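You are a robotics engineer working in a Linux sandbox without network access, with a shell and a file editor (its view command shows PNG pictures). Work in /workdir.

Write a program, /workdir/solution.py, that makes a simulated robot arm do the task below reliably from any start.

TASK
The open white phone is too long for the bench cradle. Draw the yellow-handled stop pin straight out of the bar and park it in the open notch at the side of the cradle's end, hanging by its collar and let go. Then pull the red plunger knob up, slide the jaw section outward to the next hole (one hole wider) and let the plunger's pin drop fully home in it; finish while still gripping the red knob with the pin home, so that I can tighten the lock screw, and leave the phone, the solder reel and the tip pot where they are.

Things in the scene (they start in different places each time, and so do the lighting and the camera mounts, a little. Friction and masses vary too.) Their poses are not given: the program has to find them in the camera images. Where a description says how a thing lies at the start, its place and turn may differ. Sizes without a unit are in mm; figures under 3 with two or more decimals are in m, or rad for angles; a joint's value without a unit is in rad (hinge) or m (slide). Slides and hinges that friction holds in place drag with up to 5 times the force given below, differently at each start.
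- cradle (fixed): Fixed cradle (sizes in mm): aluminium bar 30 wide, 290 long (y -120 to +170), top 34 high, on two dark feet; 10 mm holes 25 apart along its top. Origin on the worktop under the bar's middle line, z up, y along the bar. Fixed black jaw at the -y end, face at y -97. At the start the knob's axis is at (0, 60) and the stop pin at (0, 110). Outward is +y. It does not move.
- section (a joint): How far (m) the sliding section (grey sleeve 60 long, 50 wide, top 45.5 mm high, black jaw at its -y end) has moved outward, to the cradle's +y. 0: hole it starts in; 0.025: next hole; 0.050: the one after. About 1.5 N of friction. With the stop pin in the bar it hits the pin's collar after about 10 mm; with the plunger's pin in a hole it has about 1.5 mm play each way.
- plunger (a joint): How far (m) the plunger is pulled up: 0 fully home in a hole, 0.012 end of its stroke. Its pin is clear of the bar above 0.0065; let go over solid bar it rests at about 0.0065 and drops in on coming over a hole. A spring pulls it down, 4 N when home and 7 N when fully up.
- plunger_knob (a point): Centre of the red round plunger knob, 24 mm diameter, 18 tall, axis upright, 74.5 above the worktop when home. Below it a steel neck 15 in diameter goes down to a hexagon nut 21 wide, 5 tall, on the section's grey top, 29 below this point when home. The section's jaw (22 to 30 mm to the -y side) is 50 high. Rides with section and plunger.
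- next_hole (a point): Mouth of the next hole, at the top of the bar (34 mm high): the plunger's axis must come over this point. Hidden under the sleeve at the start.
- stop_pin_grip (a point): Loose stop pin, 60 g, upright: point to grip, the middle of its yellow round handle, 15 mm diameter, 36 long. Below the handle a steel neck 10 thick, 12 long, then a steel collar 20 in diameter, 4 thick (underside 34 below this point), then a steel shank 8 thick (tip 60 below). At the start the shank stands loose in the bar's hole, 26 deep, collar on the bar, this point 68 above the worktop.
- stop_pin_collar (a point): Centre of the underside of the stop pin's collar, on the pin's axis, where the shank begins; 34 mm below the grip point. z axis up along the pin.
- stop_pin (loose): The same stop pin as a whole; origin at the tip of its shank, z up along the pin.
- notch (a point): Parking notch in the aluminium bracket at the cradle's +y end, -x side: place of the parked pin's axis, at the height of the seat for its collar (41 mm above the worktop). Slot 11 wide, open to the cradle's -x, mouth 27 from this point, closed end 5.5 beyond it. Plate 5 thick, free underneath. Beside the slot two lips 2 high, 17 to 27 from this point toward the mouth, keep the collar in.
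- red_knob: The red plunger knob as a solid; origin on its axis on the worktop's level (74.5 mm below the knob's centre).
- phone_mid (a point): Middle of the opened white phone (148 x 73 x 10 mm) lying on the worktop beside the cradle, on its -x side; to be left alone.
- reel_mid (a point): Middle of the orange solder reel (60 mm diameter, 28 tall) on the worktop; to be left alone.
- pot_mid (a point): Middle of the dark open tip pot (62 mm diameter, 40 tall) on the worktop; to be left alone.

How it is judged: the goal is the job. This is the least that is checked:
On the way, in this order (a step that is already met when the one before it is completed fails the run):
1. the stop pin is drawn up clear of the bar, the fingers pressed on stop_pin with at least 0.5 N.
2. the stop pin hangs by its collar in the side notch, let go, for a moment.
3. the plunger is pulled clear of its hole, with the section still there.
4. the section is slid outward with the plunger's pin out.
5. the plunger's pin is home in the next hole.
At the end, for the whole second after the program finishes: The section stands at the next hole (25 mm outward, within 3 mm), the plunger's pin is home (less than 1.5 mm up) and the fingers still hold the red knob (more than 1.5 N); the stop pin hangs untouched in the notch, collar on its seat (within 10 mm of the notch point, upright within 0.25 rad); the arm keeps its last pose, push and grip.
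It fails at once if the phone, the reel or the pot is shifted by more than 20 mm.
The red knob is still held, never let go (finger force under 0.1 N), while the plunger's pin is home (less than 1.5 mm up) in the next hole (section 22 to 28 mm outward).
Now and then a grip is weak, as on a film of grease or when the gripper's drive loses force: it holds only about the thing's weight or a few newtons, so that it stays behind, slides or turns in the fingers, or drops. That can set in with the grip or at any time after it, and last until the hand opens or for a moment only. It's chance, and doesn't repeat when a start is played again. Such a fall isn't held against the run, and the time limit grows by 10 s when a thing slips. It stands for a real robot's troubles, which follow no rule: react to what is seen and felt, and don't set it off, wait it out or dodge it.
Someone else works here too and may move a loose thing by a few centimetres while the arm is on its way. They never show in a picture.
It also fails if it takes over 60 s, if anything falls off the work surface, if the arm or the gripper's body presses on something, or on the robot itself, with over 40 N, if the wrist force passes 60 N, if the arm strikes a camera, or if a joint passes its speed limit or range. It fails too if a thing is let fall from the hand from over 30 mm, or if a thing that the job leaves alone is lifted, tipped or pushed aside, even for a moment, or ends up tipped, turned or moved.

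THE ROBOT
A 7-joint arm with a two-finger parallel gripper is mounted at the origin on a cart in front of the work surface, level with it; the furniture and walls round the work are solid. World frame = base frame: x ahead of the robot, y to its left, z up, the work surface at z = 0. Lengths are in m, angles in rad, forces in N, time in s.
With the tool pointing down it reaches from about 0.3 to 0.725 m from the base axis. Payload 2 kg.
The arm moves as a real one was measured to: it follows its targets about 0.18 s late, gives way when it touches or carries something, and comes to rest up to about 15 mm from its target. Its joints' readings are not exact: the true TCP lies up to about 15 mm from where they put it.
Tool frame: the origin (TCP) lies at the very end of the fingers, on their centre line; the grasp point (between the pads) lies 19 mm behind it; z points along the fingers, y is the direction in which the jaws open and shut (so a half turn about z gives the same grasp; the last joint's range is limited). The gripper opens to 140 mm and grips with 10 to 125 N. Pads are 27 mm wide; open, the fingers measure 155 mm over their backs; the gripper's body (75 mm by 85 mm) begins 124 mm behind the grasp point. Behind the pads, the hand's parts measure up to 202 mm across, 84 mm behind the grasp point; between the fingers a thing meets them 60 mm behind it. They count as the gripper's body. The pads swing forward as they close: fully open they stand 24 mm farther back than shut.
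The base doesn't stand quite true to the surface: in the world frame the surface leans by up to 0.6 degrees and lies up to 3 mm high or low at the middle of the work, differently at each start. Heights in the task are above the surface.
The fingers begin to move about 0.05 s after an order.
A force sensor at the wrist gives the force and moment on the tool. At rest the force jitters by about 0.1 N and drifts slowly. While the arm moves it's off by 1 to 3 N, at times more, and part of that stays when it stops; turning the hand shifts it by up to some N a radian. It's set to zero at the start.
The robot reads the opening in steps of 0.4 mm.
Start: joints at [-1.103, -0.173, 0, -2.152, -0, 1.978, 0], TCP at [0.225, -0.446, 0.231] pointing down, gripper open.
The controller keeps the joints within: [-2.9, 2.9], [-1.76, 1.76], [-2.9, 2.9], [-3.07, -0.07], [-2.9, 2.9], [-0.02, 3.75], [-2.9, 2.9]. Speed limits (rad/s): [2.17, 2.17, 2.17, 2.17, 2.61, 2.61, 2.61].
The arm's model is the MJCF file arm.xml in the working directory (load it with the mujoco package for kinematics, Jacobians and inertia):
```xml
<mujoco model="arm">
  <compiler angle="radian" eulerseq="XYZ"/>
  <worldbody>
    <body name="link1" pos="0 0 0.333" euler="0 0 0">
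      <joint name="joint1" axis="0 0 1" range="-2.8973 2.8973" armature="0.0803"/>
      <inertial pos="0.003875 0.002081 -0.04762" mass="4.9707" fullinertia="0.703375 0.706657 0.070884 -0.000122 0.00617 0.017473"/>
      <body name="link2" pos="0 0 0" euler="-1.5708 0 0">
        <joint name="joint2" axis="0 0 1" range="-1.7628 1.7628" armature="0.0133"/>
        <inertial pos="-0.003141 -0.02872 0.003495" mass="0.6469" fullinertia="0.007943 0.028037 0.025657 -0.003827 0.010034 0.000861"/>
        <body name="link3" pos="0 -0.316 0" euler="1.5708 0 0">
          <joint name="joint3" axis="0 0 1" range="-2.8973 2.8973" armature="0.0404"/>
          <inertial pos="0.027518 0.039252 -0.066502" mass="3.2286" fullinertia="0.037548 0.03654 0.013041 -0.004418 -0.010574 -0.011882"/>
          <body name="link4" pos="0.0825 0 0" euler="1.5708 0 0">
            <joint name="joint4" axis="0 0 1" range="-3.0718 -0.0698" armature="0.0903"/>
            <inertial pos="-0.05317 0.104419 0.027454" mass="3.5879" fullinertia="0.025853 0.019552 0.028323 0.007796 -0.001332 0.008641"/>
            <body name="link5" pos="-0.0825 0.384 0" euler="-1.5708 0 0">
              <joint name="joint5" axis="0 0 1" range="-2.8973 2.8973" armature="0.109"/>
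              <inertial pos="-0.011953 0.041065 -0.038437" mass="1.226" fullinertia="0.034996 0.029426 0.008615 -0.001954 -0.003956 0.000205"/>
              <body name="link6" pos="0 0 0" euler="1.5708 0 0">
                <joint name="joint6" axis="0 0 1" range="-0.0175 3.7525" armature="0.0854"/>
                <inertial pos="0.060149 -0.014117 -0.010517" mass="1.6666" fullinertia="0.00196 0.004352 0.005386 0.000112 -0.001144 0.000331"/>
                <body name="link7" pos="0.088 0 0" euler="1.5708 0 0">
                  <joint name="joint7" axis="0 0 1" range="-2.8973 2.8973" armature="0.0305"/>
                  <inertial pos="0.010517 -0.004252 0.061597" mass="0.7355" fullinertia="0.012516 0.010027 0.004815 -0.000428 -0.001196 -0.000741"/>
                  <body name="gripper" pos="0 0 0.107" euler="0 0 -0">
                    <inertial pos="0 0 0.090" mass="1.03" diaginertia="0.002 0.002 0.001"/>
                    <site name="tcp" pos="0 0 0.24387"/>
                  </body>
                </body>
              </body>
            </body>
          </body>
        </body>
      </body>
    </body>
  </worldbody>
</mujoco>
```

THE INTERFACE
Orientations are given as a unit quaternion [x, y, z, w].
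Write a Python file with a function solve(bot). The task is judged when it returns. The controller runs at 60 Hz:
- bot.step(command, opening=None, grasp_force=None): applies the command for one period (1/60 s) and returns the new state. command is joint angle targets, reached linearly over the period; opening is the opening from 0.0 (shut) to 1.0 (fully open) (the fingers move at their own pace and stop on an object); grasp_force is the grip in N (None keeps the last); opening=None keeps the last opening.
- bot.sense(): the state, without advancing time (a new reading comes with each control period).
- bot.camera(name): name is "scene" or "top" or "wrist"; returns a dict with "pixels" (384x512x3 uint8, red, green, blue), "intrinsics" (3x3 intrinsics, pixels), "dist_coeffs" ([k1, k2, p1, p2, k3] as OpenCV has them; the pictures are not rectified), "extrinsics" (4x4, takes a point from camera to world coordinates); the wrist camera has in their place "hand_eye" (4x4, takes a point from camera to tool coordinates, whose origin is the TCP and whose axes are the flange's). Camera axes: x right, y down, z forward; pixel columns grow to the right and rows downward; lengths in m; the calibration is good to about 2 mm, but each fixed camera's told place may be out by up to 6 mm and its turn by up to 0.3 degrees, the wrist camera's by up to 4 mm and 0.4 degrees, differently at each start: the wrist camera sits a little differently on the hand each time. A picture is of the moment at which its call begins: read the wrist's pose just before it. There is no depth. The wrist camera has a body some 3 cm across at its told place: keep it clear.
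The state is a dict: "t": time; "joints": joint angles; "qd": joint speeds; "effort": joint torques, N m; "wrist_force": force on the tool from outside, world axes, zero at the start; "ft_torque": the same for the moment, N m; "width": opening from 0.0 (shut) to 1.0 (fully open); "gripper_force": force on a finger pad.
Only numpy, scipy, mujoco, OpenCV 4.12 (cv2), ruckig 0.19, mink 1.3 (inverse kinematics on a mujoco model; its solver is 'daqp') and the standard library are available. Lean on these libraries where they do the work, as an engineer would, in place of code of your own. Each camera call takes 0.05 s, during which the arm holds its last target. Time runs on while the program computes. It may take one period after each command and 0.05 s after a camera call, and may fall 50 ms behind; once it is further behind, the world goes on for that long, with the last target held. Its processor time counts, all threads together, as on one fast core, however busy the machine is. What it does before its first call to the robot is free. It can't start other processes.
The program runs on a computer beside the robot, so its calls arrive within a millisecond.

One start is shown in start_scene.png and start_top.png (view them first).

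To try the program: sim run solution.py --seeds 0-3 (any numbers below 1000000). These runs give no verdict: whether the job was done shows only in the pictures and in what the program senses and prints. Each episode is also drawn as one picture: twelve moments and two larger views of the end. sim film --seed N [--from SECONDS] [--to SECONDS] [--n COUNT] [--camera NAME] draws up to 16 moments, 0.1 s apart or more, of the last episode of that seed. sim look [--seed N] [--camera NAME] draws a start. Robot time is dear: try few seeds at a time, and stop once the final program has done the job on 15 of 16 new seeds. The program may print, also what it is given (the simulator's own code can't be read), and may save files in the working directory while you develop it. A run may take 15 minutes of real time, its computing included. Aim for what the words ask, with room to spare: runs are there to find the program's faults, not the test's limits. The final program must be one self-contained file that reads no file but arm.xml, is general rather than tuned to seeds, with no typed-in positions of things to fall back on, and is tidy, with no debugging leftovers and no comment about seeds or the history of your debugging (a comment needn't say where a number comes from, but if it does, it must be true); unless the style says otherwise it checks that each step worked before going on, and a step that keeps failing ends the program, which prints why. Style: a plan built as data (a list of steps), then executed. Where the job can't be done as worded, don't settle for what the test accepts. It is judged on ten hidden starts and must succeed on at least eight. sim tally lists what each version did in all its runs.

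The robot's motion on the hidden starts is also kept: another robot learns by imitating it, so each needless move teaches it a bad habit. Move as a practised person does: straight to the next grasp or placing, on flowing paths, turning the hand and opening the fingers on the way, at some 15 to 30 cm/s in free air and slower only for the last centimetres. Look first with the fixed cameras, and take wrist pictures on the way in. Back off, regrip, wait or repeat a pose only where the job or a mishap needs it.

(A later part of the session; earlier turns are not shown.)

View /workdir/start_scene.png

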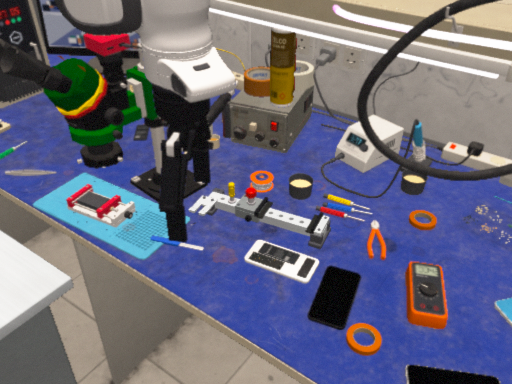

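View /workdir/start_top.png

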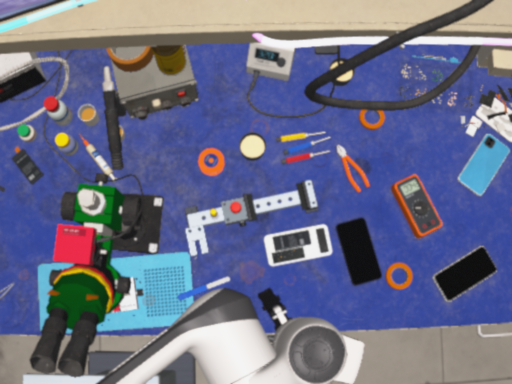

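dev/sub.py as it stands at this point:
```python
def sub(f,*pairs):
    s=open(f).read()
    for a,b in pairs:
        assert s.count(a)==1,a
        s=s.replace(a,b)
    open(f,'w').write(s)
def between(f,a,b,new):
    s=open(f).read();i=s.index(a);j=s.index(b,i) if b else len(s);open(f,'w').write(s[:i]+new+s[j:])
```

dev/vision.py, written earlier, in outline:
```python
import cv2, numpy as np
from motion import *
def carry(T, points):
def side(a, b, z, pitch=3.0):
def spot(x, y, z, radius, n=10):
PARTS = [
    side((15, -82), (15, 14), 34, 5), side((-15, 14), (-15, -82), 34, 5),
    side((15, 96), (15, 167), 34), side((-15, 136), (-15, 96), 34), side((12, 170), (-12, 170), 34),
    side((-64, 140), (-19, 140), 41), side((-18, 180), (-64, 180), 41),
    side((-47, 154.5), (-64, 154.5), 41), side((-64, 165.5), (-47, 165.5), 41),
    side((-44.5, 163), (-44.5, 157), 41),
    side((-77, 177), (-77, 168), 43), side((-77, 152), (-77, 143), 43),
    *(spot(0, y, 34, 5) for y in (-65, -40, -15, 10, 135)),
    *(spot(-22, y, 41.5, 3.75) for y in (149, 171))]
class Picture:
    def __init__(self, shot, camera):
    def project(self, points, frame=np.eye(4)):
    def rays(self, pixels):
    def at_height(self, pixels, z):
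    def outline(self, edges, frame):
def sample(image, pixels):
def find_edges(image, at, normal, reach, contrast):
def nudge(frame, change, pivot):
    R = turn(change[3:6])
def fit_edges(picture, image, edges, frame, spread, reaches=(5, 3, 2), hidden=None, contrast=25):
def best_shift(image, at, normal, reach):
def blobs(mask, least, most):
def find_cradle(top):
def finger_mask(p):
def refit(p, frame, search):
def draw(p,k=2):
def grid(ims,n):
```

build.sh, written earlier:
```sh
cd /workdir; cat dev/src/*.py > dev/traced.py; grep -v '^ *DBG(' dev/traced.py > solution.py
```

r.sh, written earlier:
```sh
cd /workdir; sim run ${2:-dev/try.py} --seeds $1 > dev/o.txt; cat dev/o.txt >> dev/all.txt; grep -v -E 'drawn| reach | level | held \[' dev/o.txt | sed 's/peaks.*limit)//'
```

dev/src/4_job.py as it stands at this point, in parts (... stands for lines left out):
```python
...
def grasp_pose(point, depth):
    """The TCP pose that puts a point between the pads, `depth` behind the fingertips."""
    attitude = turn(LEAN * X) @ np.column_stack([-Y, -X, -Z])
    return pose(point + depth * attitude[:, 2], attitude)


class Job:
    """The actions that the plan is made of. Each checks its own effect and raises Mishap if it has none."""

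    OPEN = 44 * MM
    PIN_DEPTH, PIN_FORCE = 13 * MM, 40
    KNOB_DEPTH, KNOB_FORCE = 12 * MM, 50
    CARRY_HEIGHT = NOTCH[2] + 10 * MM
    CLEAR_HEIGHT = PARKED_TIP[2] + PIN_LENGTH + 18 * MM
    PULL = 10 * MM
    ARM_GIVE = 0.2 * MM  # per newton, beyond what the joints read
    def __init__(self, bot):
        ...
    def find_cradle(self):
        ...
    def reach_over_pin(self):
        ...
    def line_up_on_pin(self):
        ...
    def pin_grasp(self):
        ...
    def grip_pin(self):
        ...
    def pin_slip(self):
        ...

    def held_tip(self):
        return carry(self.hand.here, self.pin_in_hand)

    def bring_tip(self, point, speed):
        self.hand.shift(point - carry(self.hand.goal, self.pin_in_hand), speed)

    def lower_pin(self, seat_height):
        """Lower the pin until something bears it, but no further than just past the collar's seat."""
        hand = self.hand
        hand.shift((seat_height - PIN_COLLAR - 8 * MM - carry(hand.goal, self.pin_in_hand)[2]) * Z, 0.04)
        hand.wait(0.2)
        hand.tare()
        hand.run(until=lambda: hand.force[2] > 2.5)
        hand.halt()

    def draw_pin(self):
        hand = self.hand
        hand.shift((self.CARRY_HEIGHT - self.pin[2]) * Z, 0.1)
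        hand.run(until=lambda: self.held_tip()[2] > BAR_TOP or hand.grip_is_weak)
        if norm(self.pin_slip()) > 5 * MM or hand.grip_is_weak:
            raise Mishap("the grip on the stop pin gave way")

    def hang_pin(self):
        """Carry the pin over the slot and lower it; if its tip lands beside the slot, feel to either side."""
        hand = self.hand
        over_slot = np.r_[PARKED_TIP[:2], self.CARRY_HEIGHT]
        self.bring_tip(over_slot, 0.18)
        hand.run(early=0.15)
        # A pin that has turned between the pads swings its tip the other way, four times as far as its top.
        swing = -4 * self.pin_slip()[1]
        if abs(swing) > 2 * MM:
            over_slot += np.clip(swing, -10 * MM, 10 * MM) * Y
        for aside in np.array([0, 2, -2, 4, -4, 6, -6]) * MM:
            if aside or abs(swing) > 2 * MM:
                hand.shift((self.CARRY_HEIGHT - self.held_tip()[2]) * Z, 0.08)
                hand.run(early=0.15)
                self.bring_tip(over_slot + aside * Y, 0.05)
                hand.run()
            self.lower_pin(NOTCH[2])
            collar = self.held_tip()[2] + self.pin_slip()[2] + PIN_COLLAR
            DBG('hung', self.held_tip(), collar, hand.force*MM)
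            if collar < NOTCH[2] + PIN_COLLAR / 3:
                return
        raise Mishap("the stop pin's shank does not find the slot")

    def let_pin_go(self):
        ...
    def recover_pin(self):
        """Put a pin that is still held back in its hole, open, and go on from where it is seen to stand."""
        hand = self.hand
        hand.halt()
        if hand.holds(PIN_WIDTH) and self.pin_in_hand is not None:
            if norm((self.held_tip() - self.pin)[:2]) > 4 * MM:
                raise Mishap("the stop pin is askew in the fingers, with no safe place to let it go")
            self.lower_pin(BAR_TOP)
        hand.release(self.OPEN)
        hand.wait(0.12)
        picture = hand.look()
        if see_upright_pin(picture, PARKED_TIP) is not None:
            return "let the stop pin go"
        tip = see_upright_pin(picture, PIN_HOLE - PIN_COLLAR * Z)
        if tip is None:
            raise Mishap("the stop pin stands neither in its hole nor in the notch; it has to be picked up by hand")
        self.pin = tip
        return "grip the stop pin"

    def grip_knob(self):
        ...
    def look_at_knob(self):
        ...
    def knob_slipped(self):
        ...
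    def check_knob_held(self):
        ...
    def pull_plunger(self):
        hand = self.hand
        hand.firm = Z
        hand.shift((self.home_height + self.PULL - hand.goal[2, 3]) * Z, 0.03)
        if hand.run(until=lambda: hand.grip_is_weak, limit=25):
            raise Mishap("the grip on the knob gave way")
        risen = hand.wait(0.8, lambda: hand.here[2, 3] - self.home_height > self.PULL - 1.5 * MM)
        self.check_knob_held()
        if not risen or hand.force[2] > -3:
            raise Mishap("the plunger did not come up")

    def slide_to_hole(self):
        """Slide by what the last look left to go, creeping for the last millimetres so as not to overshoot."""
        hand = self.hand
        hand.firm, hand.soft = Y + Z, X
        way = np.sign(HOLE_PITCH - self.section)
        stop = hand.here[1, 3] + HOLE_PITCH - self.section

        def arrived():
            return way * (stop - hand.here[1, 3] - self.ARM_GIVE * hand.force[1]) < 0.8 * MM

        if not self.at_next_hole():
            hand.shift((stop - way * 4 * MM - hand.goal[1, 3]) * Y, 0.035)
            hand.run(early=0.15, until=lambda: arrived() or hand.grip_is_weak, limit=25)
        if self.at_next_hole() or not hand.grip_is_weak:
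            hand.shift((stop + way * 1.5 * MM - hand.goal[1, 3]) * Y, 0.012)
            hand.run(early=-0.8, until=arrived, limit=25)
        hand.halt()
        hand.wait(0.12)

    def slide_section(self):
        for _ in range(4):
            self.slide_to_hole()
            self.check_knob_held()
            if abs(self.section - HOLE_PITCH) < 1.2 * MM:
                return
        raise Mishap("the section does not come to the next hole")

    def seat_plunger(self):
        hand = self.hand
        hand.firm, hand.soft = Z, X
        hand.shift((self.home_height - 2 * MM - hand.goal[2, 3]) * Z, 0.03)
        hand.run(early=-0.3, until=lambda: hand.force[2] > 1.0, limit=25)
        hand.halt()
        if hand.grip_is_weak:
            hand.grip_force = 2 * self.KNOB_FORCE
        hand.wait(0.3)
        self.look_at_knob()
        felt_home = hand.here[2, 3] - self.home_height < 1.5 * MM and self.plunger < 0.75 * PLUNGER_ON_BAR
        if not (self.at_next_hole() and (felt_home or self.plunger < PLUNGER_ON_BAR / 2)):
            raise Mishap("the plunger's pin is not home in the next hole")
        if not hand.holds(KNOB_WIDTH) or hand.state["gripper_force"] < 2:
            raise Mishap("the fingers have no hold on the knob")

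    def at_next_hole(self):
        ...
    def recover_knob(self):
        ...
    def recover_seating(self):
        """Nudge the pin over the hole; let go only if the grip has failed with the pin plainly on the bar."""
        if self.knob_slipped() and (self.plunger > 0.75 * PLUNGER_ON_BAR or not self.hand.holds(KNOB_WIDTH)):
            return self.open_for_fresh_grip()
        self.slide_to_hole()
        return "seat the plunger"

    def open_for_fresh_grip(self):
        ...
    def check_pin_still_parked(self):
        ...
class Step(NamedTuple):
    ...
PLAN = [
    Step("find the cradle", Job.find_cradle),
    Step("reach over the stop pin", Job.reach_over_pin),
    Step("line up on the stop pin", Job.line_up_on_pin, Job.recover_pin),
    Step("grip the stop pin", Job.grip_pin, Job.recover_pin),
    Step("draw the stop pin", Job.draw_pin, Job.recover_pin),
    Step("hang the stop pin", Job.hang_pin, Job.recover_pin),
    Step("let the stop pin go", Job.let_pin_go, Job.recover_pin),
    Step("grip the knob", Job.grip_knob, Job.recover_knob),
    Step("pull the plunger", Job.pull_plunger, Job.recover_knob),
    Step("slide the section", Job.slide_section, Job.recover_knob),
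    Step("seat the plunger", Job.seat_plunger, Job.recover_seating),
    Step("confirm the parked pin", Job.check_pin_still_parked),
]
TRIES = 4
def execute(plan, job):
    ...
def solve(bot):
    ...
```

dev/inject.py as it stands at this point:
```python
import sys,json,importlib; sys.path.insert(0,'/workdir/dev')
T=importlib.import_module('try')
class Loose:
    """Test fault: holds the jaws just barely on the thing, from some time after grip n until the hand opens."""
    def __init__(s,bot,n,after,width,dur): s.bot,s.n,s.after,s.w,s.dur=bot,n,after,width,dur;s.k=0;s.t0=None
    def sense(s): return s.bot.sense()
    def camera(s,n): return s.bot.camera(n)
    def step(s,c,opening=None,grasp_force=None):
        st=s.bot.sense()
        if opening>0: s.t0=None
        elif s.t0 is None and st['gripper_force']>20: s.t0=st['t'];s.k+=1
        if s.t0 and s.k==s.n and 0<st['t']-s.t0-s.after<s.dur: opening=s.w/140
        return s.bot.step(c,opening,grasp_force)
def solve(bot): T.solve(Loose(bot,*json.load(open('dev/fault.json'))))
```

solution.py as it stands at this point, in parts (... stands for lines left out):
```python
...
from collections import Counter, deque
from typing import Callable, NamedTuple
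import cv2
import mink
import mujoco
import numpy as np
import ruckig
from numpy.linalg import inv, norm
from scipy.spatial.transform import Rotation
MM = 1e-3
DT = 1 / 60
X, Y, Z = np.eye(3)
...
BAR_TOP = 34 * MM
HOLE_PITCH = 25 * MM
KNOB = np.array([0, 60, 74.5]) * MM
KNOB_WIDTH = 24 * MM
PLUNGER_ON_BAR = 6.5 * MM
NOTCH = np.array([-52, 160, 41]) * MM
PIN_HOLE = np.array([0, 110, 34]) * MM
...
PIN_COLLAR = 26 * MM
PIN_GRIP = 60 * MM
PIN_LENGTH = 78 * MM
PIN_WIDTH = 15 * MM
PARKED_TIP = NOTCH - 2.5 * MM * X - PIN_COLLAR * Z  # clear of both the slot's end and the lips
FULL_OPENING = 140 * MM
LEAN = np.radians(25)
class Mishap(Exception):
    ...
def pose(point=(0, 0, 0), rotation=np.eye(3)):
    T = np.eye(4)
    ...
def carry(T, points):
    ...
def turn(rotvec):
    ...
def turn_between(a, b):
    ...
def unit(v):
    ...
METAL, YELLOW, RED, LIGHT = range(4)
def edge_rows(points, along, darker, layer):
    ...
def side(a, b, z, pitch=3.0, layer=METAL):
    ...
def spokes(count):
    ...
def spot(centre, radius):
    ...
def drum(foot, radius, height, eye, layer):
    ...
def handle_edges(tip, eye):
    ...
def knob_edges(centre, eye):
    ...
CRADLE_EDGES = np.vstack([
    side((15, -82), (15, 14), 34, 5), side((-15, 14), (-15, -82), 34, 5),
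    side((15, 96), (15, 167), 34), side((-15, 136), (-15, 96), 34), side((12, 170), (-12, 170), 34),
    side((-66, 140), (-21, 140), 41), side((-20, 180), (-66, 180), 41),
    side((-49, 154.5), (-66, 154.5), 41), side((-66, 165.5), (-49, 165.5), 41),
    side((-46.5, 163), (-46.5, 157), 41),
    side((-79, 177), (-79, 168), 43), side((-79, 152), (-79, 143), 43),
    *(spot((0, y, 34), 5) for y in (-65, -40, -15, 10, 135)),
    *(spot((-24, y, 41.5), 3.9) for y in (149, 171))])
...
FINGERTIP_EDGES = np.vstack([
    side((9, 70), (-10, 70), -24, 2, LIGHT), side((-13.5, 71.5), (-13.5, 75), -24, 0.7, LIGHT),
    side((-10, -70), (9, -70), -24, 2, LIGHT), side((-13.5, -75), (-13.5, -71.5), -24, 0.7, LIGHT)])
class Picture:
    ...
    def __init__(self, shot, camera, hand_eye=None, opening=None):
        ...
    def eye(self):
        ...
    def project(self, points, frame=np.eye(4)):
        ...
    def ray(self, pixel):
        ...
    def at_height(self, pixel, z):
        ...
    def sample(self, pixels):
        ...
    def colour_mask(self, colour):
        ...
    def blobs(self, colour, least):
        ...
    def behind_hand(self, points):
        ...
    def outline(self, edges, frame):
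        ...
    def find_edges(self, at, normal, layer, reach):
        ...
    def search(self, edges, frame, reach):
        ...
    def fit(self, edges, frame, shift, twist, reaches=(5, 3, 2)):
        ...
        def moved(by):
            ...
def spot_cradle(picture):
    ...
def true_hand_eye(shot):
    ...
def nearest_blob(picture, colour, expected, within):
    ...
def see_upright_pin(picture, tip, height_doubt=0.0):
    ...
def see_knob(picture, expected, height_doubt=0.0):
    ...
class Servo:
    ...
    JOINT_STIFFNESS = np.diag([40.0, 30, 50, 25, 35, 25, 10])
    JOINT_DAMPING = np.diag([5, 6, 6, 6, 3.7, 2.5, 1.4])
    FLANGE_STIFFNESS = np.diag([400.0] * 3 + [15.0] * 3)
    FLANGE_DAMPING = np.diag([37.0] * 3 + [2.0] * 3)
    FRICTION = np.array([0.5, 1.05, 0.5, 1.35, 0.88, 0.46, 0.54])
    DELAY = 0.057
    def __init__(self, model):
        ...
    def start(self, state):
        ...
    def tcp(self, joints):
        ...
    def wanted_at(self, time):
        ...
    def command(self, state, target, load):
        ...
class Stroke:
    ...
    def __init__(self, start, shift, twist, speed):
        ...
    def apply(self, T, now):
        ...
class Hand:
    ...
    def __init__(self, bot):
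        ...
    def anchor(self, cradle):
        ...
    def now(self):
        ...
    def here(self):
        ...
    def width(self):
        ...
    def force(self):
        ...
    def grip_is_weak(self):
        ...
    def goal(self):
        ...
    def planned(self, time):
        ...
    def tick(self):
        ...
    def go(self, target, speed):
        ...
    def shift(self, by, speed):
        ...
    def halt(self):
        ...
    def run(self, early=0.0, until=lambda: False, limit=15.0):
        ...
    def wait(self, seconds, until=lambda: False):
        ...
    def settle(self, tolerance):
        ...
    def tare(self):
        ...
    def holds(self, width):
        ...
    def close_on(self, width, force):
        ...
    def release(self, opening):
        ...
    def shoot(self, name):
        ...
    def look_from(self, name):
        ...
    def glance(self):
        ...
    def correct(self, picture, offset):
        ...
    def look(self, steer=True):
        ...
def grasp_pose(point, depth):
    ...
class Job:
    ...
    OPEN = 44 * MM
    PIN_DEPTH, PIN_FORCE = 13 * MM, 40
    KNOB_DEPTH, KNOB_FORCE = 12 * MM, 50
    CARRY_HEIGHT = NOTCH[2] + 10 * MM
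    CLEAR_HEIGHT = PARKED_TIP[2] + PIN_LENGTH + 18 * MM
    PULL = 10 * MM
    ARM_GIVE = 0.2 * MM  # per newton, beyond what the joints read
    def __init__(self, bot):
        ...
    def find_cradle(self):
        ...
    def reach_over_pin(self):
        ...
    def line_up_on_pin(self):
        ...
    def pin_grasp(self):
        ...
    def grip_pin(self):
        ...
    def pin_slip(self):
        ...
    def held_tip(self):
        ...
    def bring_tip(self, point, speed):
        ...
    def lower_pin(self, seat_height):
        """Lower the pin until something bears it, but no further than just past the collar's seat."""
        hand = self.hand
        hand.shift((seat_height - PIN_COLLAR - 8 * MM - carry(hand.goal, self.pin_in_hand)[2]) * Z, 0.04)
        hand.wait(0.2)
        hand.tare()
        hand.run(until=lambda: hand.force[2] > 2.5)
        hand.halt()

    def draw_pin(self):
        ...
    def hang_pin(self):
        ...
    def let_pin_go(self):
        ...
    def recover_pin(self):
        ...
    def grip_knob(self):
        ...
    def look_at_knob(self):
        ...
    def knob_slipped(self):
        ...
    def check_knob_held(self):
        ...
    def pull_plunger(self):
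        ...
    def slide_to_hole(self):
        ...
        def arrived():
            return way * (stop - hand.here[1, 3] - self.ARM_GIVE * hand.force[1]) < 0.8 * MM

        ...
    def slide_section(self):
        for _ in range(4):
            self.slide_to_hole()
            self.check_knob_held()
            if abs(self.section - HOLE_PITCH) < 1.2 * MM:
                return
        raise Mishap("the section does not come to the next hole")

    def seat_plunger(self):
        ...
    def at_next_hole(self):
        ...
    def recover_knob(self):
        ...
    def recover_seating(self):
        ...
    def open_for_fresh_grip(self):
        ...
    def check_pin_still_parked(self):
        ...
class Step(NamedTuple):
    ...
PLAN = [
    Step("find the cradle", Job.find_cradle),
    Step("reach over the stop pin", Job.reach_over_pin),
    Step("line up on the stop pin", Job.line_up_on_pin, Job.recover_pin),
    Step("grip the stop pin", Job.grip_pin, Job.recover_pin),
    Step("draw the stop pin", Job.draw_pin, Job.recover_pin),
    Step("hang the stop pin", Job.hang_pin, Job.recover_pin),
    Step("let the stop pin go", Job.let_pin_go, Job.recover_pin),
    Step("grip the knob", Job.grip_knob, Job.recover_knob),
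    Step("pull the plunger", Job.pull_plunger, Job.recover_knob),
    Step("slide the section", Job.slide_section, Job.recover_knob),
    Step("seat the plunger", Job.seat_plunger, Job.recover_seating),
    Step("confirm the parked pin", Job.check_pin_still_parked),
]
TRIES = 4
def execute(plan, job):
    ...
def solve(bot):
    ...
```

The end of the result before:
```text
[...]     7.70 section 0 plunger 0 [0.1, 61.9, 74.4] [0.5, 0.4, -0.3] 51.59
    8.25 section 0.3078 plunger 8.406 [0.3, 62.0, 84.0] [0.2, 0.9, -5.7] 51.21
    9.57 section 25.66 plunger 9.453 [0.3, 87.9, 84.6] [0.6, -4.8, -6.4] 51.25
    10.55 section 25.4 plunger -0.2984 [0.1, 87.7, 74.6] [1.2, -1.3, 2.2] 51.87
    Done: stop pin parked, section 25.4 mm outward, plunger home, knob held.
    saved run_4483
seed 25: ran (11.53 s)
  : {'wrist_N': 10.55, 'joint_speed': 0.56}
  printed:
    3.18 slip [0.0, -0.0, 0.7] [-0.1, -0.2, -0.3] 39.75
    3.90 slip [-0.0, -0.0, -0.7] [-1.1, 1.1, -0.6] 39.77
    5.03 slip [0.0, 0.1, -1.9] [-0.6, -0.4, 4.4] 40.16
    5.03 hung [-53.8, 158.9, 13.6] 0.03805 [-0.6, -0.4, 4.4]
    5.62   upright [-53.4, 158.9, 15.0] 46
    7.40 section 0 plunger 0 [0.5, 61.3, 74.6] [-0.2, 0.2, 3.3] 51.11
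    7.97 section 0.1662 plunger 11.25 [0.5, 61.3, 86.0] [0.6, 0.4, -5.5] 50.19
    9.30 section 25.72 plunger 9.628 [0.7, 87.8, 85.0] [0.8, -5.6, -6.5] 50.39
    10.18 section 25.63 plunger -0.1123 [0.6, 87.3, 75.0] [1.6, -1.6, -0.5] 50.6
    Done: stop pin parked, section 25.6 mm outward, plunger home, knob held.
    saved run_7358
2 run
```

```bash
cd /workdir; python3 - <<'E'
import sys;sys.path.insert(0,'dev')
from sub import *
f='dev/src/4_job.py'
sub(f,('''    def lower_pin(self, seat_height):
        """Lower the pin until something bears it, but no further than just past the collar's seat."""''','''    def lower_pin(self, lowest):
        """Lower the pin until something bears it or its tip is as low as it may go."""'''),
("(seat_height - PIN_COLLAR - 8 * MM - carry","(lowest - carry"),
("self.lower_pin(BAR_TOP)","self.lower_pin(self.pin[2])"),
("self.pin_slip()) > 5 * MM","self.pin_slip()) > 6 * MM"),("PULL = 10 * MM","PULL = 10.5 * MM"),
("ARM_GIVE = 0.2 * MM","ARM_GIVE = 0.15 * MM"),
('''        if not self.at_next_hole():
            hand.shift((stop - way * 4 * MM - hand.goal[1, 3]) * Y, 0.035)
            hand.run(early=0.15, until=lambda: arrived() or hand.grip_is_weak, limit=25)
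        if self.at_next_hole() or not hand.grip_is_weak:
''','''        def lost_hold():
            return hand.grip_is_weak or hand.force[2] > -self.SPRING_FELT

        cut_short = False
        if not self.at_next_hole():
            hand.shift((stop - way * 4 * MM - hand.goal[1, 3]) * Y, 0.035)
            cut_short = hand.run(early=0.15, until=lambda: arrived() or lost_hold(), limit=25)
        if not cut_short:
'''),
("hand.force[2] > -3:","hand.force[2] > -self.SPRING_FELT:"),
("    ARM_GIVE =","    SPRING_FELT = 3.0  # N; a raised plunger pulls harder than this\n    ARM_GIVE ="),
('''        """Nudge the pin over the hole; let go only if the grip has failed with the pin plainly on the bar."""
        if self.knob_slipped() and (self.plunger > 0.75 * PLUNGER_ON_BAR or not self.hand.holds(KNOB_WIDTH)):
''','''        """Nudge the pin over the hole; a knob that is still held is let go only if the pin is plainly not home."""
        slipped_onto_bar = self.knob_slipped() and self.plunger > 0.75 * PLUNGER_ON_BAR
        if slipped_onto_bar or not (self.at_next_hole() and self.hand.holds(KNOB_WIDTH)):
'''))
between(f,"        # A pin that has turned","        raise Mishap(\"the stop pin's shank",'''        slip = self.pin_slip()
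        # A pin that has turned between the pads swings its tip the other way, about four times as far as its top.
        swing = np.clip(-4 * slip[1], -10 * MM, 10 * MM) if abs(slip[1]) > 0.6 * MM else 0.0
        for aside in np.array([0, 2, -2, 4, -4, 6, -6]) * MM - swing:
            if aside:
                raised = over_slot - slip[2] * Z
                hand.shift((raised - self.held_tip()) * Z, 0.08)
                hand.run(early=0.15)
                self.bring_tip(raised + aside * Y, 0.05)
                hand.run()
            self.lower_pin(PARKED_TIP[2] - 8 * MM)
            slip = self.pin_slip()
            DBG('hung', self.held_tip(), hand.force*MM)
            if (self.held_tip() + slip - PARKED_TIP)[2] < PIN_COLLAR / 3:
                return
''')
E
cat > dev/miss.py <<'E'
import sys,importlib; sys.path.insert(0,'/workdir/dev')
T=importlib.import_module('try'); import traced
traced.PARKED_TIP[1]+=.003
solve=T.solve
E
sh dev/build.sh; sh dev/r.sh 26 dev/miss.py; echo '[2,0.3,23.8,9]' > dev/fault.json; sh dev/r.sh 27 dev/inject.py; echo '[1,0.45,14.8,9]' > dev/fault.json; sh dev/r.sh 28 dev/inject.py
```

```text
undefined set()
unused ['max_jerk', 'max_velocity', 'target_position'] long []
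seed 26: ran (11.5 s)
  : {'wrist_N': 8.6, 'joint_speed': 0.51}
  printed:
    3.20 slip [0.1, 0.1, 1.4] [-0.3, -0.9, 0.3] 39.56
    3.92 slip [-0.0, 0.1, -2.0] [-1.5, 0.4, 0.3] 39.52
    5.07 slip [-0.0, 0.0, -0.7] [-0.8, -1.7, 5.6] 39.99
    5.07 hung [-54.1, 162.0, 13.0] [-0.8, -1.7, 5.6]
    5.67   upright [-53.7, 162.5, 15.0] 48
    7.45 section 0 plunger 0 [0.6, 62.0, 74.5] [-0.1, -0.5, 3.1] 51.09
    8.02 section 0.3863 plunger 11.3 [0.6, 62.1, 86.6] [1.1, 0.3, -6.3] 50.18
    9.25 section 25.24 plunger 9.2 [0.8, 87.5, 85.1] [0.5, -2.8, -6.7] 50.25
    10.15 section 25.01 plunger -0.7183 [0.7, 87.3, 74.7] [2.1, -1.2, -1.4] 50.46
    Done: stop pin parked, section 25.0 mm outward, plunger home, knob held.
    saved run_3061
1 run
seed 27: ran (12.9 s)
  : {'wrist_N': 10.49, 'joint_speed': 0.46}
  printed:
    3.33 slip [-0.0, -0.0, 0.8] [0.0, -0.2, -0.3] 39.85
    4.05 slip [-0.1, 0.1, -1.9] [-1.3, 0.8, -0.3] 39.85
    5.15 slip [-0.1, -0.1, -0.2] [-0.6, -0.6, 4.9] 40.19
    5.15 hung [-53.1, 159.4, 14.8] [-0.6, -0.6, 4.9]
    5.73   upright [-52.4, 159.3, 15.0] 47
    7.52 section 0 plunger 0 [0.3, 61.0, 74.3] [-0.2, -0.2, 2.3] 50.85
    Could not pull the plunger: the grip on the knob gave way.
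    7.88 section -0.1767 plunger 2.099 [0.6, 61.1, 76.0] [0.9, -0.2, -3.9] 2.419
    8.13 section -0.104 plunger 1.299 [0.3, 61.2, 75.8] [0.1, 0.0, 0.5] 0
    8.73 section -0.1628 plunger 1.067 [0.5, 61.2, 75.1] [-0.4, -0.9, 1.2] 50.95
    9.33 section 0.01048 plunger 13.24 [0.5, 61.0, 86.6] [0.8, 0.1, -6.4] 50.15
    10.67 section 25.77 plunger 11.46 [0.7, 87.7, 86.1] [0.9, -5.5, -7.4] 50.28
    11.55 section 25.65 plunger 1.045 [0.4, 87.4, 75.6] [2.4, -0.7, -2.5] 50.41
    Done: stop pin parked, section 25.7 mm outward, plunger home, knob held.
    saved run_1484
    FORCE LOSS at [7.72]
1 run
seed 28: ran (13.92 s)
  : {'wrist_N': 9.57, 'joint_speed': 0.45}
  printed:
    3.30 slip [0.0, -0.2, 0.7] [0.3, 0.4, 0.1] 2.455
    Could not draw the stop pin: the grip on the stop pin gave way.
    5.55 slip [0.0, 0.1, 0.5] [0.7, -0.2, -0.7] 39.76
    6.27 slip [0.0, -0.0, -0.3] [-0.7, 0.9, -0.8] 39.76
    7.38 slip [-0.0, -0.2, 1.5] [-0.4, 0.1, 4.2] 40.19
    7.38 hung [-53.2, 159.7, 14.3] [-0.4, 0.1, 4.2]
    7.95   upright [-52.9, 159.4, 15.0] 40
    9.73 section 0 plunger 0 [0.1, 61.1, 74.3] [-0.1, -1.0, 2.2] 51.13
    10.30 section 0.3519 plunger 11.16 [0.2, 61.3, 86.1] [0.9, -0.8, -5.9] 50.35
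    11.60 section 25.99 plunger 9.178 [0.3, 87.2, 84.8] [1.1, -4.3, -6.4] 50.36
    12.57 section 25.68 plunger -0.9017 [0.2, 87.0, 74.4] [1.9, -1.2, 0.4] 50.71
    Done: stop pin parked, section 25.7 mm outward, plunger home, knob held.
    saved run_7238
    FORCE LOSS at [3.23]
1 run
```

```bash
cd /workdir; python3 - <<'E'
import sys;sys.path.insert(0,'dev')
from sub import *
f='dev/src/4_job.py'
between(f,"    def seat_plunger","        if hand.grip_is_weak:\n            hand.grip_force",'''    def seat_plunger(self):
        """Lower the knob until it bears, and stay on it with a light downward push."""
        hand = self.hand
        hand.firm, hand.soft = Z, X
        hand.shift((self.home_height - 1.2 * MM - hand.goal[2, 3]) * Z, 0.03)
        hand.run(early=-0.3, until=lambda: hand.force[2] > 0.5, limit=25)
        hand.firm, hand.soft = np.zeros(3), X + Y + Z
        if hand.here[2, 3] - self.home_height > 2.5 * MM:
            hand.halt()
            hand.shift(-MM * Z, 0.01)
''')
E
sed -i 's/+=.003/-=.005/' dev/miss.py; sh dev/build.sh; sh dev/r.sh 29 dev/miss.py;  sh dev/r.sh 30-31
```

```text
undefined set()
unused ['target_position', 'max_velocity', 'max_jerk'] long []
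seed 29: ran (18.07 s, 0.05 s of it while the program computed)
  : {'wrist_N': 7.84, 'joint_speed': 0.43}
  printed:
    3.18 slip [0.1, -0.0, -0.3] [-0.2, -1.5, -0.2] 39.2
    3.88 slip [0.1, 0.1, -1.9] [-1.3, 0.7, 0.5] 39.21
    4.35 slip [0.1, 0.0, -2.9] [-0.0, -0.2, 3.8] 39.6
    4.35 hung [-54.0, 155.8, 38.6] [-0.0, -0.2, 3.8]
    5.55 slip [-0.0, -0.1, -2.6] [-0.6, -0.3, 2.6] 39.62
    5.55 hung [-53.7, 157.2, 38.3] [-0.6, -0.3, 2.6]
    6.77 slip [0.0, 0.1, -2.5] [-0.6, -0.4, 3.3] 39.66
    6.77 hung [-53.4, 153.7, 38.1] [-0.6, -0.4, 3.3]
    8.15 slip [0.0, -0.0, -2.0] [-0.1, 0.0, 2.7] 39.22
    8.15 hung [-54.4, 159.0, 33.9] [-0.1, 0.0, 2.7]
    9.48 slip [0.0, 0.1, -2.4] [-0.3, -0.9, 2.7] 39.65
    9.48 hung [-53.4, 151.9, 38.0] [-0.3, -0.9, 2.7]
    11.48 slip [-0.0, -0.1, -0.7] [-0.9, -1.1, 5.6] 39.58
    11.48 hung [-54.1, 160.4, 12.3] [-0.9, -1.1, 5.6]
    12.08   upright [-54.0, 160.6, 15.0] 48
    13.87 section 0 plunger 0 [0.4, 61.6, 74.4] [0.1, -0.3, 1.8] 51.02
    14.43 section 0.2804 plunger 10.84 [0.4, 61.7, 85.9] [1.0, -0.1, -5.6] 50.34
    15.67 section 25.52 plunger 9.2 [0.6, 87.2, 84.7] [0.6, -1.7, -6.6] 50.31
    16.67 section 25.24 plunger -1.391 [0.6, 86.8, 74.4] [0.2, 1.2, 1.7] 50.86
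    Done: stop pin parked, section 25.2 mm outward, plunger home, knob held.
    saved run_4895
1 run
seed 30: ran (11.53 s)
  : {'wrist_N': 9.14, 'joint_speed': 0.49}
  printed:
    3.10 slip [0.0, 0.1, 0.5] [0.5, 0.1, 0.4] 39.58
    3.82 slip [-0.0, 0.1, -1.0] [-0.9, 0.8, -0.3] 39.58
    4.98 slip [-0.1, 0.1, -1.0] [-0.2, -0.1, 4.7] 40.22
    4.98 hung [-55.2, 159.5, 13.0] [-0.2, -0.1, 4.7]
    5.58   upright [-55.9, 159.6, 15.0] 42
    7.37 section 0 plunger 0 [0.8, 61.6, 74.4] [0.4, -0.1, 2.3] 50.91
    7.93 section 0.2582 plunger 11.26 [0.8, 61.7, 86.1] [1.4, 0.1, -5.8] 50.17
    9.20 section 25.59 plunger 9.473 [1.1, 87.6, 84.9] [0.6, -4.1, -6.6] 50.25
    10.18 section 25.39 plunger -1.126 [0.9, 87.0, 74.3] [0.6, 0.5, 2.2] 50.7
    Done: stop pin parked, section 25.4 mm outward, plunger home, knob held.
    saved run_7683
seed 31: ran (11.47 s)
  : {'wrist_N': 8.43, 'joint_speed': 0.45}
  printed:
    3.22 slip [0.1, 0.0, 0.7] [-0.1, 0.2, 0.1] 39.73
    3.93 slip [0.1, 0.1, -1.2] [-1.1, 1.1, 0.3] 39.74
    5.05 slip [0.1, -0.0, -0.8] [-0.6, 0.2, 5.8] 40.38
    5.05 hung [-54.0, 159.0, 14.2] [-0.6, 0.2, 5.8]
    5.63   upright [-53.6, 158.6, 15.0] 38
    7.42 section 0 plunger 0 [0.1, 61.0, 74.3] [-0.3, -0.0, 2.5] 50.66
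    7.98 section 0.1026 plunger 11.58 [0.2, 61.0, 85.9] [0.8, -0.2, -5.7] 49.96
    9.25 section 26.06 plunger 9.436 [0.4, 87.2, 84.8] [0.6, -2.5, -6.5] 49.97
    10.12 section 25.87 plunger -0.6297 [0.2, 86.8, 74.6] [0.4, 1.8, 2.3] 50.45
    Done: stop pin parked, section 25.9 mm outward, plunger home, knob held.
    saved run_443
2 run
```

```bash
cd /workdir; python3 - <<'E'
import sys;sys.path.insert(0,'dev')
from sub import *
sub('dev/src/4_job.py',("hand.force[2] > 2.5)","hand.force[2] > 3.5)"),("hand.force[1]) < 0.8 * MM","hand.force[1]) < 1.15 * MM"),("abs(self.section - HOLE_PITCH) < 1.2 * MM","abs(self.section - HOLE_PITCH) < 1.35 * MM"))
E
sh dev/build.sh; sim run solution.py --seeds 100-107 | tee dev/final1.txt | sed 's/peaks.*limit)//'
```

```text
undefined set()
unused ['max_jerk', 'target_position', 'max_velocity'] long []
seed 100: ran (11.67 s)
  : {'wrist_N': 11.2, 'joint_speed': 0.44}
  printed:
    Done: stop pin parked, section 24.6 mm outward, plunger home, knob held.
seed 101: ran (13.15 s)
  : {'wrist_N': 10.9, 'joint_speed': 0.58}
  printed:
    Done: stop pin parked, section 25.3 mm outward, plunger home, knob held.
seed 102: ran (11.93 s)
  : {'wrist_N': 9.98, 'joint_speed': 0.52}
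  printed:
    Done: stop pin parked, section 25.3 mm outward, plunger home, knob held.
seed 103: ran (11.55 s)
  : {'wrist_N': 9.6, 'joint_speed': 0.49}
  printed:
    Done: stop pin parked, section 25.4 mm outward, plunger home, knob held.
seed 104: ran (11.78 s)
  : {'wrist_N': 8.8, 'joint_speed': 0.43}
  printed:
    Done: stop pin parked, section 25.4 mm outward, plunger home, knob held.
seed 105: ran (11.63 s)
  : {'wrist_N': 9.74, 'joint_speed': 0.52}
  printed:
    Done: stop pin parked, section 25.5 mm outward, plunger home, knob held.
seed 106: ran (11.57 s)
  : {'wrist_N': 8.06, 'joint_speed': 0.47}
  printed:
    Done: stop pin parked, section 25.5 mm outward, plunger home, knob held.
seed 107: ran (11.5 s)
  : {'wrist_N': 10.37, 'joint_speed': 0.52}
  printed:
    Done: stop pin parked, section 25.5 mm outward, plunger home, knob held.
seed 100 drawn, picture: /workdir/pics/film_66_100.png
seed 101 drawn, picture: /workdir/pics/film_66_101.png
seed 102 drawn, picture: /workdir/pics/film_66_102.png
seed 103 drawn, picture: /workdir/pics/film_66_103.png
seed 104 drawn, picture: /workdir/pics/film_66_104.png
seed 105 drawn, picture: /workdir/pics/film_66_105.png
seed 106 drawn, picture: /workdir/pics/film_66_106.png
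seed 107 drawn, picture: /workdir/pics/film_66_107.png
8 run
```

```bash
cd /workdir; sim run solution.py --seeds 108-115 | tee dev/final2.txt | grep -v drawn | sed 's/peaks.*limit)//'; python3 - <<'E'
import sys,glob,cv2;sys.path.insert(0,'dev')
from vision import grid
ims=[]
for s in range(100,116):
    im=cv2.imread(glob.glob(f'pics/film_*_{s}.png')[0])[675:,60:540,::-1].copy();cv2.putText(im,str(s),(400,30),0,.8,(0,255,0),2);ims.append(im)
cv2.imwrite('dev/a.png',grid(ims,4))
E
sim film --seed 101 --from 2 --to 9.5 --n 16 --camera wrist
```

View /workdir/dev/a.png

```text
seed 108: ran (11.65 s)
  : {'wrist_N': 9.3, 'joint_speed': 0.44}
  printed:
    Done: stop pin parked, section 25.7 mm outward, plunger home, knob held.
seed 109: ran (11.62 s)
  : {'wrist_N': 7.74, 'joint_speed': 0.48}
  printed:
    Done: stop pin parked, section 24.7 mm outward, plunger home, knob held.
seed 110: ran (11.68 s)
  : {'wrist_N': 9.37, 'joint_speed': 0.52}
  printed:
    Done: stop pin parked, section 25.6 mm outward, plunger home, knob held.
seed 111: ran (11.57 s)
  : {'wrist_N': 8.65, 'joint_speed': 0.43}
  printed:
    Done: stop pin parked, section 25.4 mm outward, plunger home, knob held.
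seed 112: ran (11.72 s)
  : {'wrist_N': 9.06, 'joint_speed': 0.43}
  printed:
    Done: stop pin parked, section 25.4 mm outward, plunger home, knob held.
seed 113: ran (11.67 s)
  : {'wrist_N': 9.08, 'joint_speed': 0.56}
  printed:
    Done: stop pin parked, section 25.2 mm outward, plunger home, knob held.
seed 114: ran (11.53 s)
  : {'wrist_N': 10.45, 'joint_speed': 0.55}
  printed:
    Done: stop pin parked, section 25.4 mm outward, plunger home, knob held.
seed 115: ran (11.47 s)
  : {'wrist_N': 8.83, 'joint_speed': 0.5}
  printed:
    Done: stop pin parked, section 25.3 mm outward, plunger home, knob held.
8 run
picture: /workdir/pics/part_1_101.png
```

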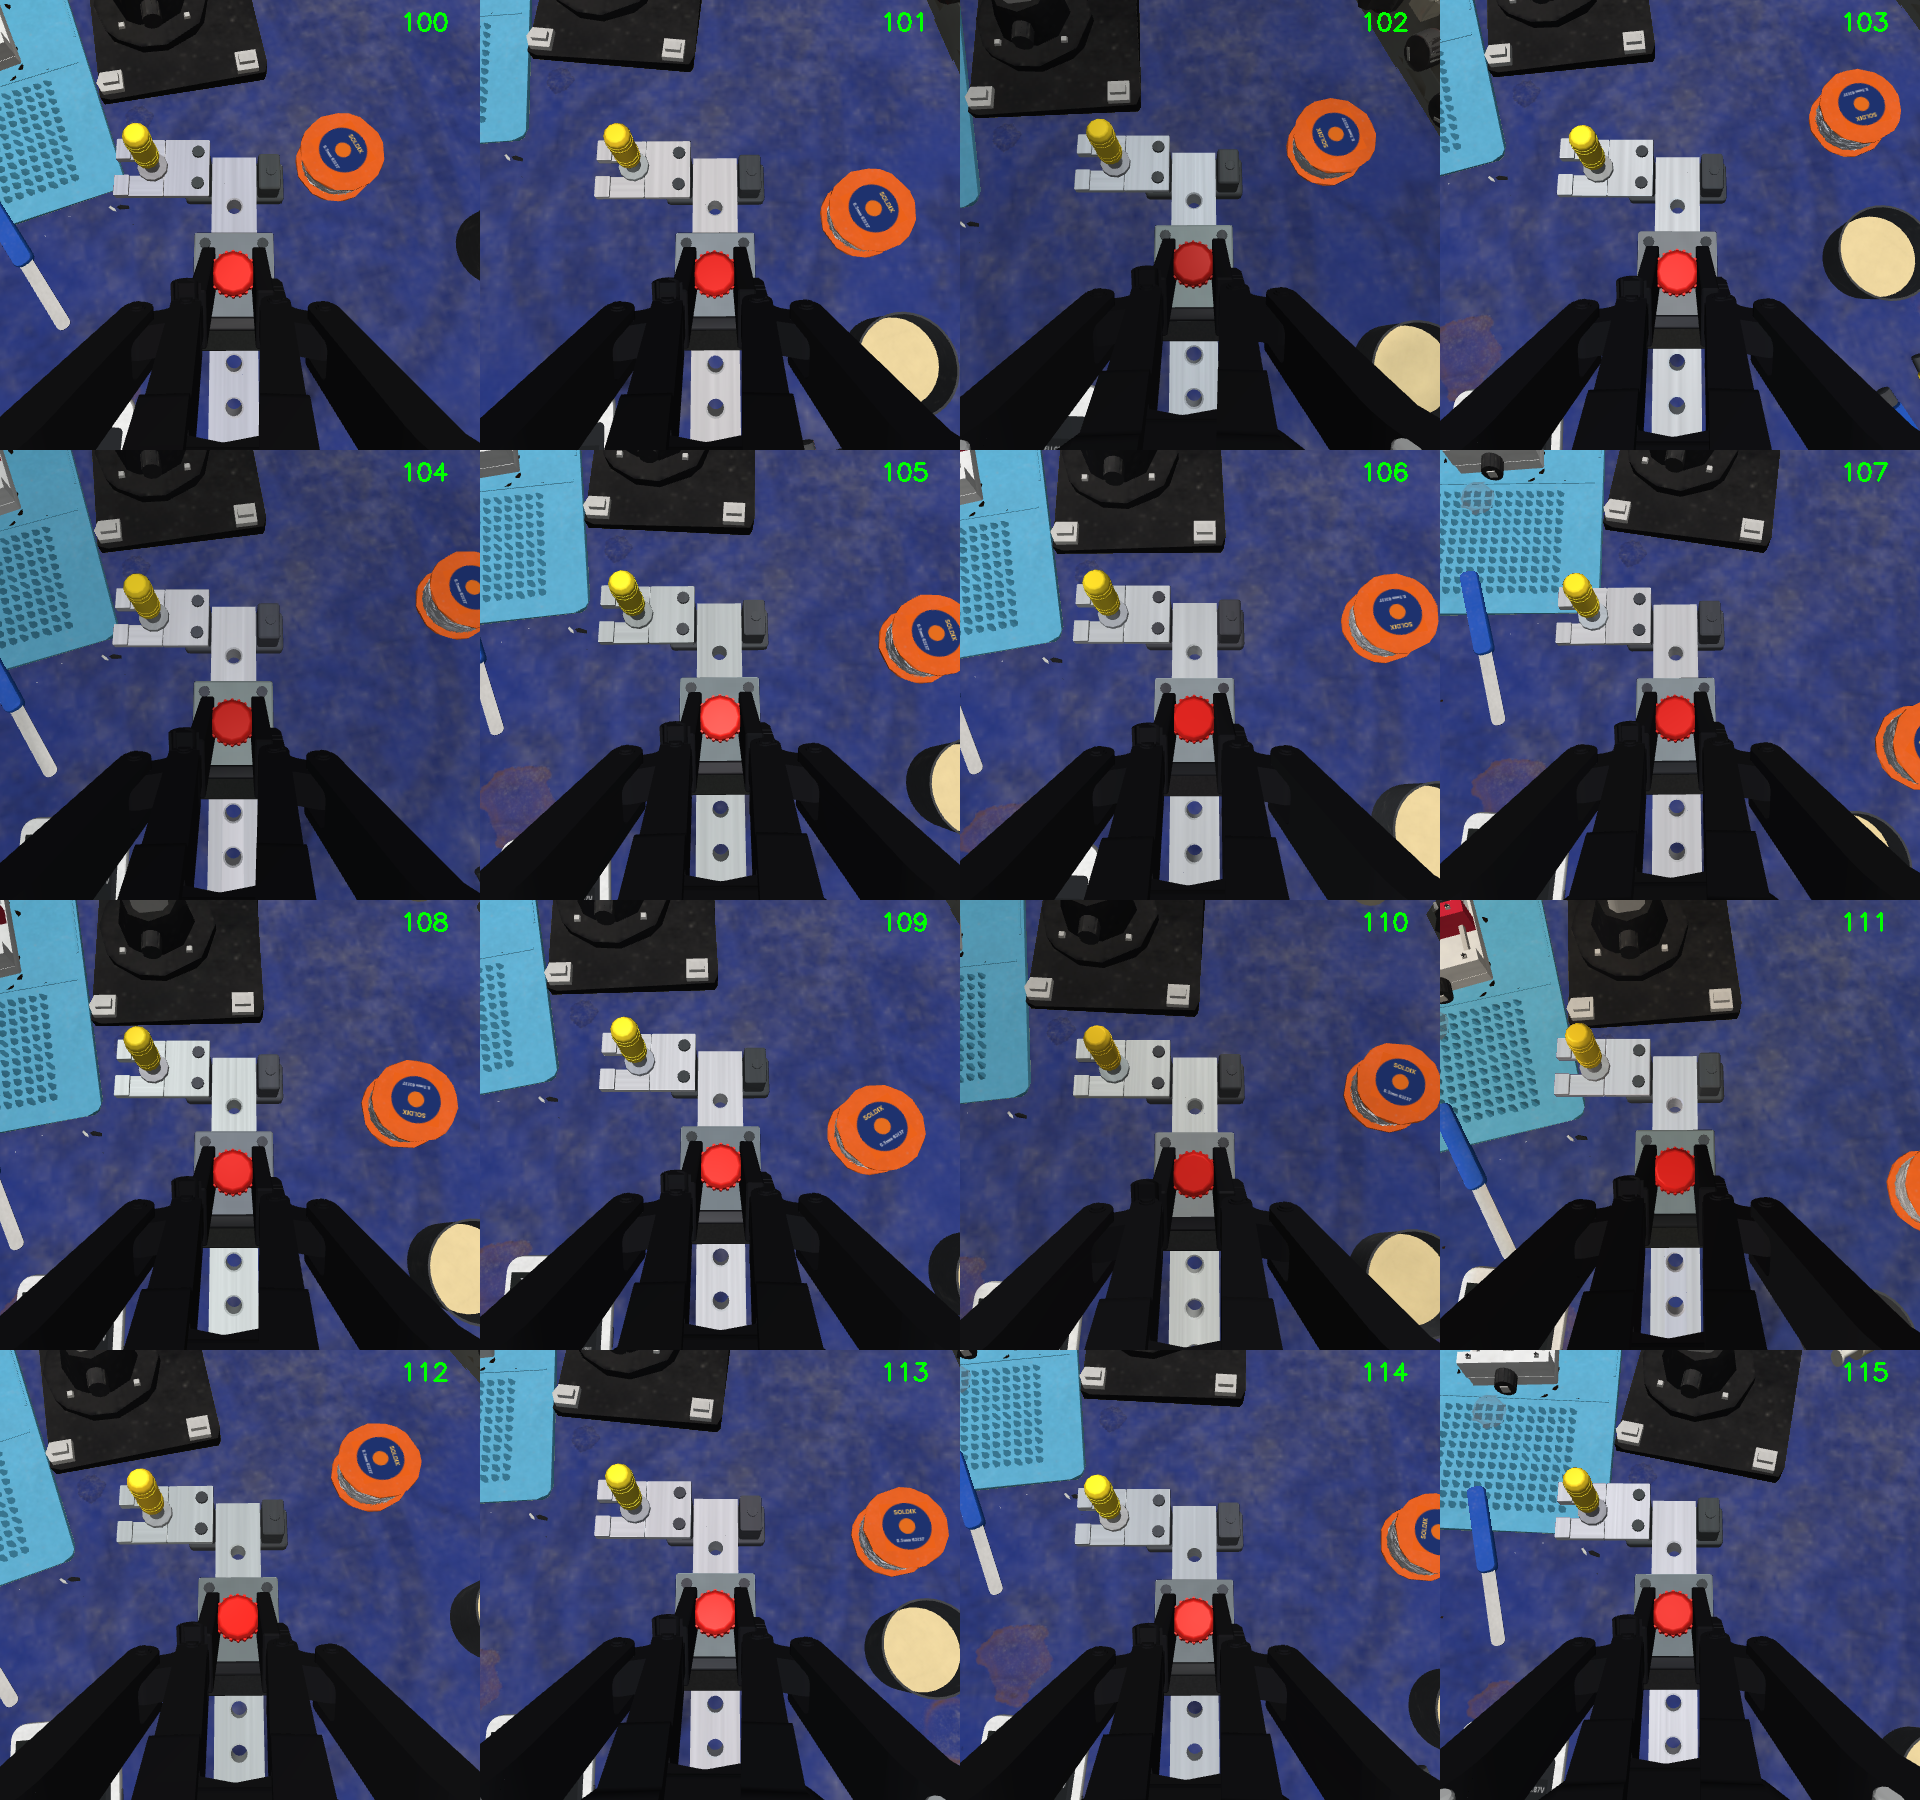

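View /workdir/pics/part_1_101.png

```bash
cd /workdir; grep -n -i -E 'DBG|seed|pickle|open\(|dev/' solution.py; wc -l solution.py; sim tally | tail -30
```

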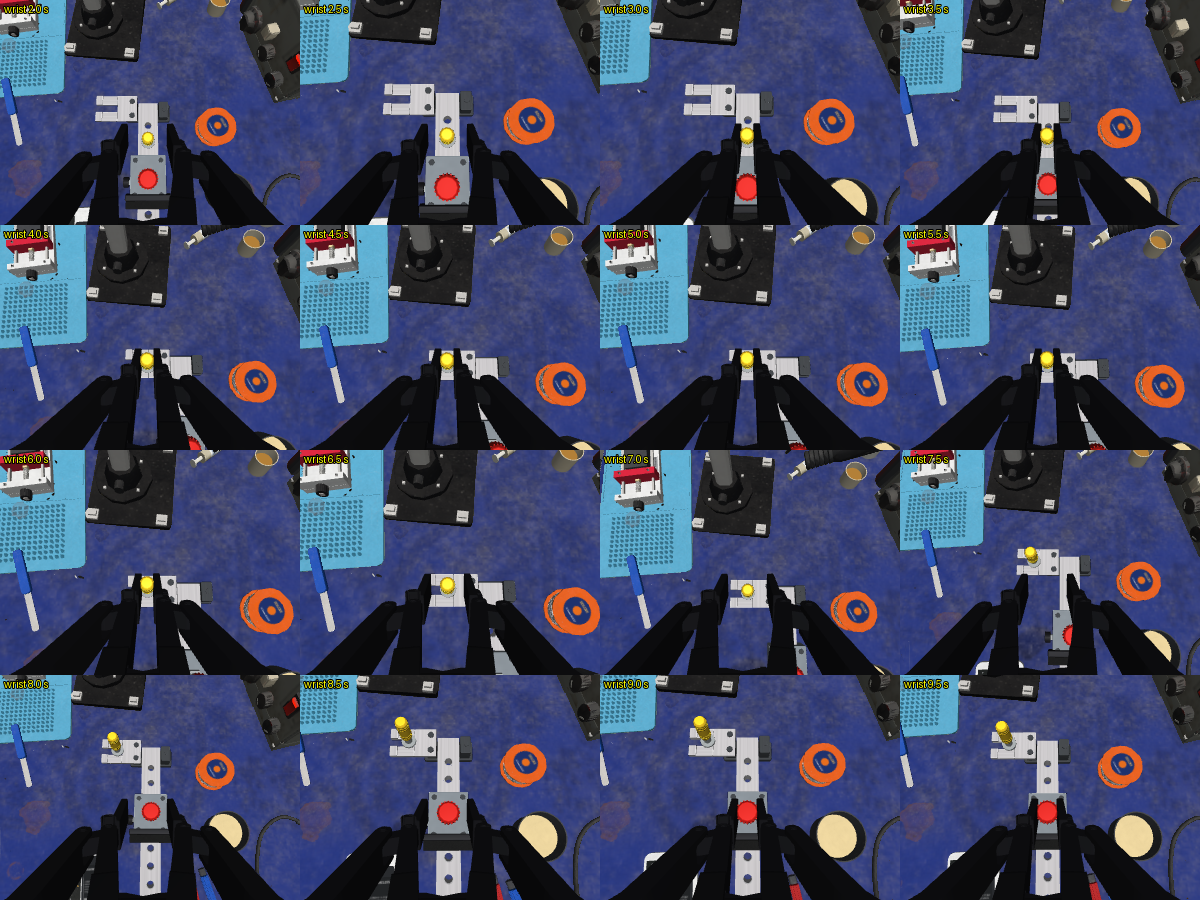

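```text
909 solution.py
version 1, dev/grab.py: 6 runs, on seeds 0-5; peak wrist force 0 N, highest fall 0 mm, largest shift of a thing to be left alone 0 mm
version 2, dev/ex1.py: 1 runs, on seeds 0; peak wrist force 31 N, highest fall 0 mm, largest shift of a thing to be left alone 0 mm
version 3, dev/ex1.py: 1 runs, on seeds 0; peak wrist force 2 N, highest fall 0 mm, largest shift of a thing to be left alone 0 mm
version 4, dev/ex2.py: 3 runs, on seeds 2-4; peak wrist force 2 N, highest fall 0 mm, largest shift of a thing to be left alone 0 mm
version 5, dev/try.py: 2 runs, on seeds 0-1; peak wrist force 10 N, highest fall 0 mm, largest shift of a thing to be left alone 0 mm
version 6, dev/try.py: 36 runs, on seeds 1-20,24-25,30-31; peak wrist force 11 N, highest fall 0 mm, largest shift of a thing to be left alone 0 mm
version 7, dev/inject.py: 7 runs, on seeds 18-19,21-23,27-28; peak wrist force 10 N, highest fall 28 mm, largest shift of a thing to be left alone 0 mm
version 8, dev/miss.py: 1 runs, on seeds 26; peak wrist force 9 N, highest fall 0 mm, largest shift of a thing to be left alone 0 mm
version 9, dev/miss.py: 1 runs, on seeds 29; peak wrist force 8 N, highest fall 0 mm, largest shift of a thing to be left alone 0 mm
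version 10, solution.py as it stands: 16 runs, on seeds 100-115; peak wrist force 11 N, highest fall 0 mm, largest shift of a thing to be left alone 0 mm
```

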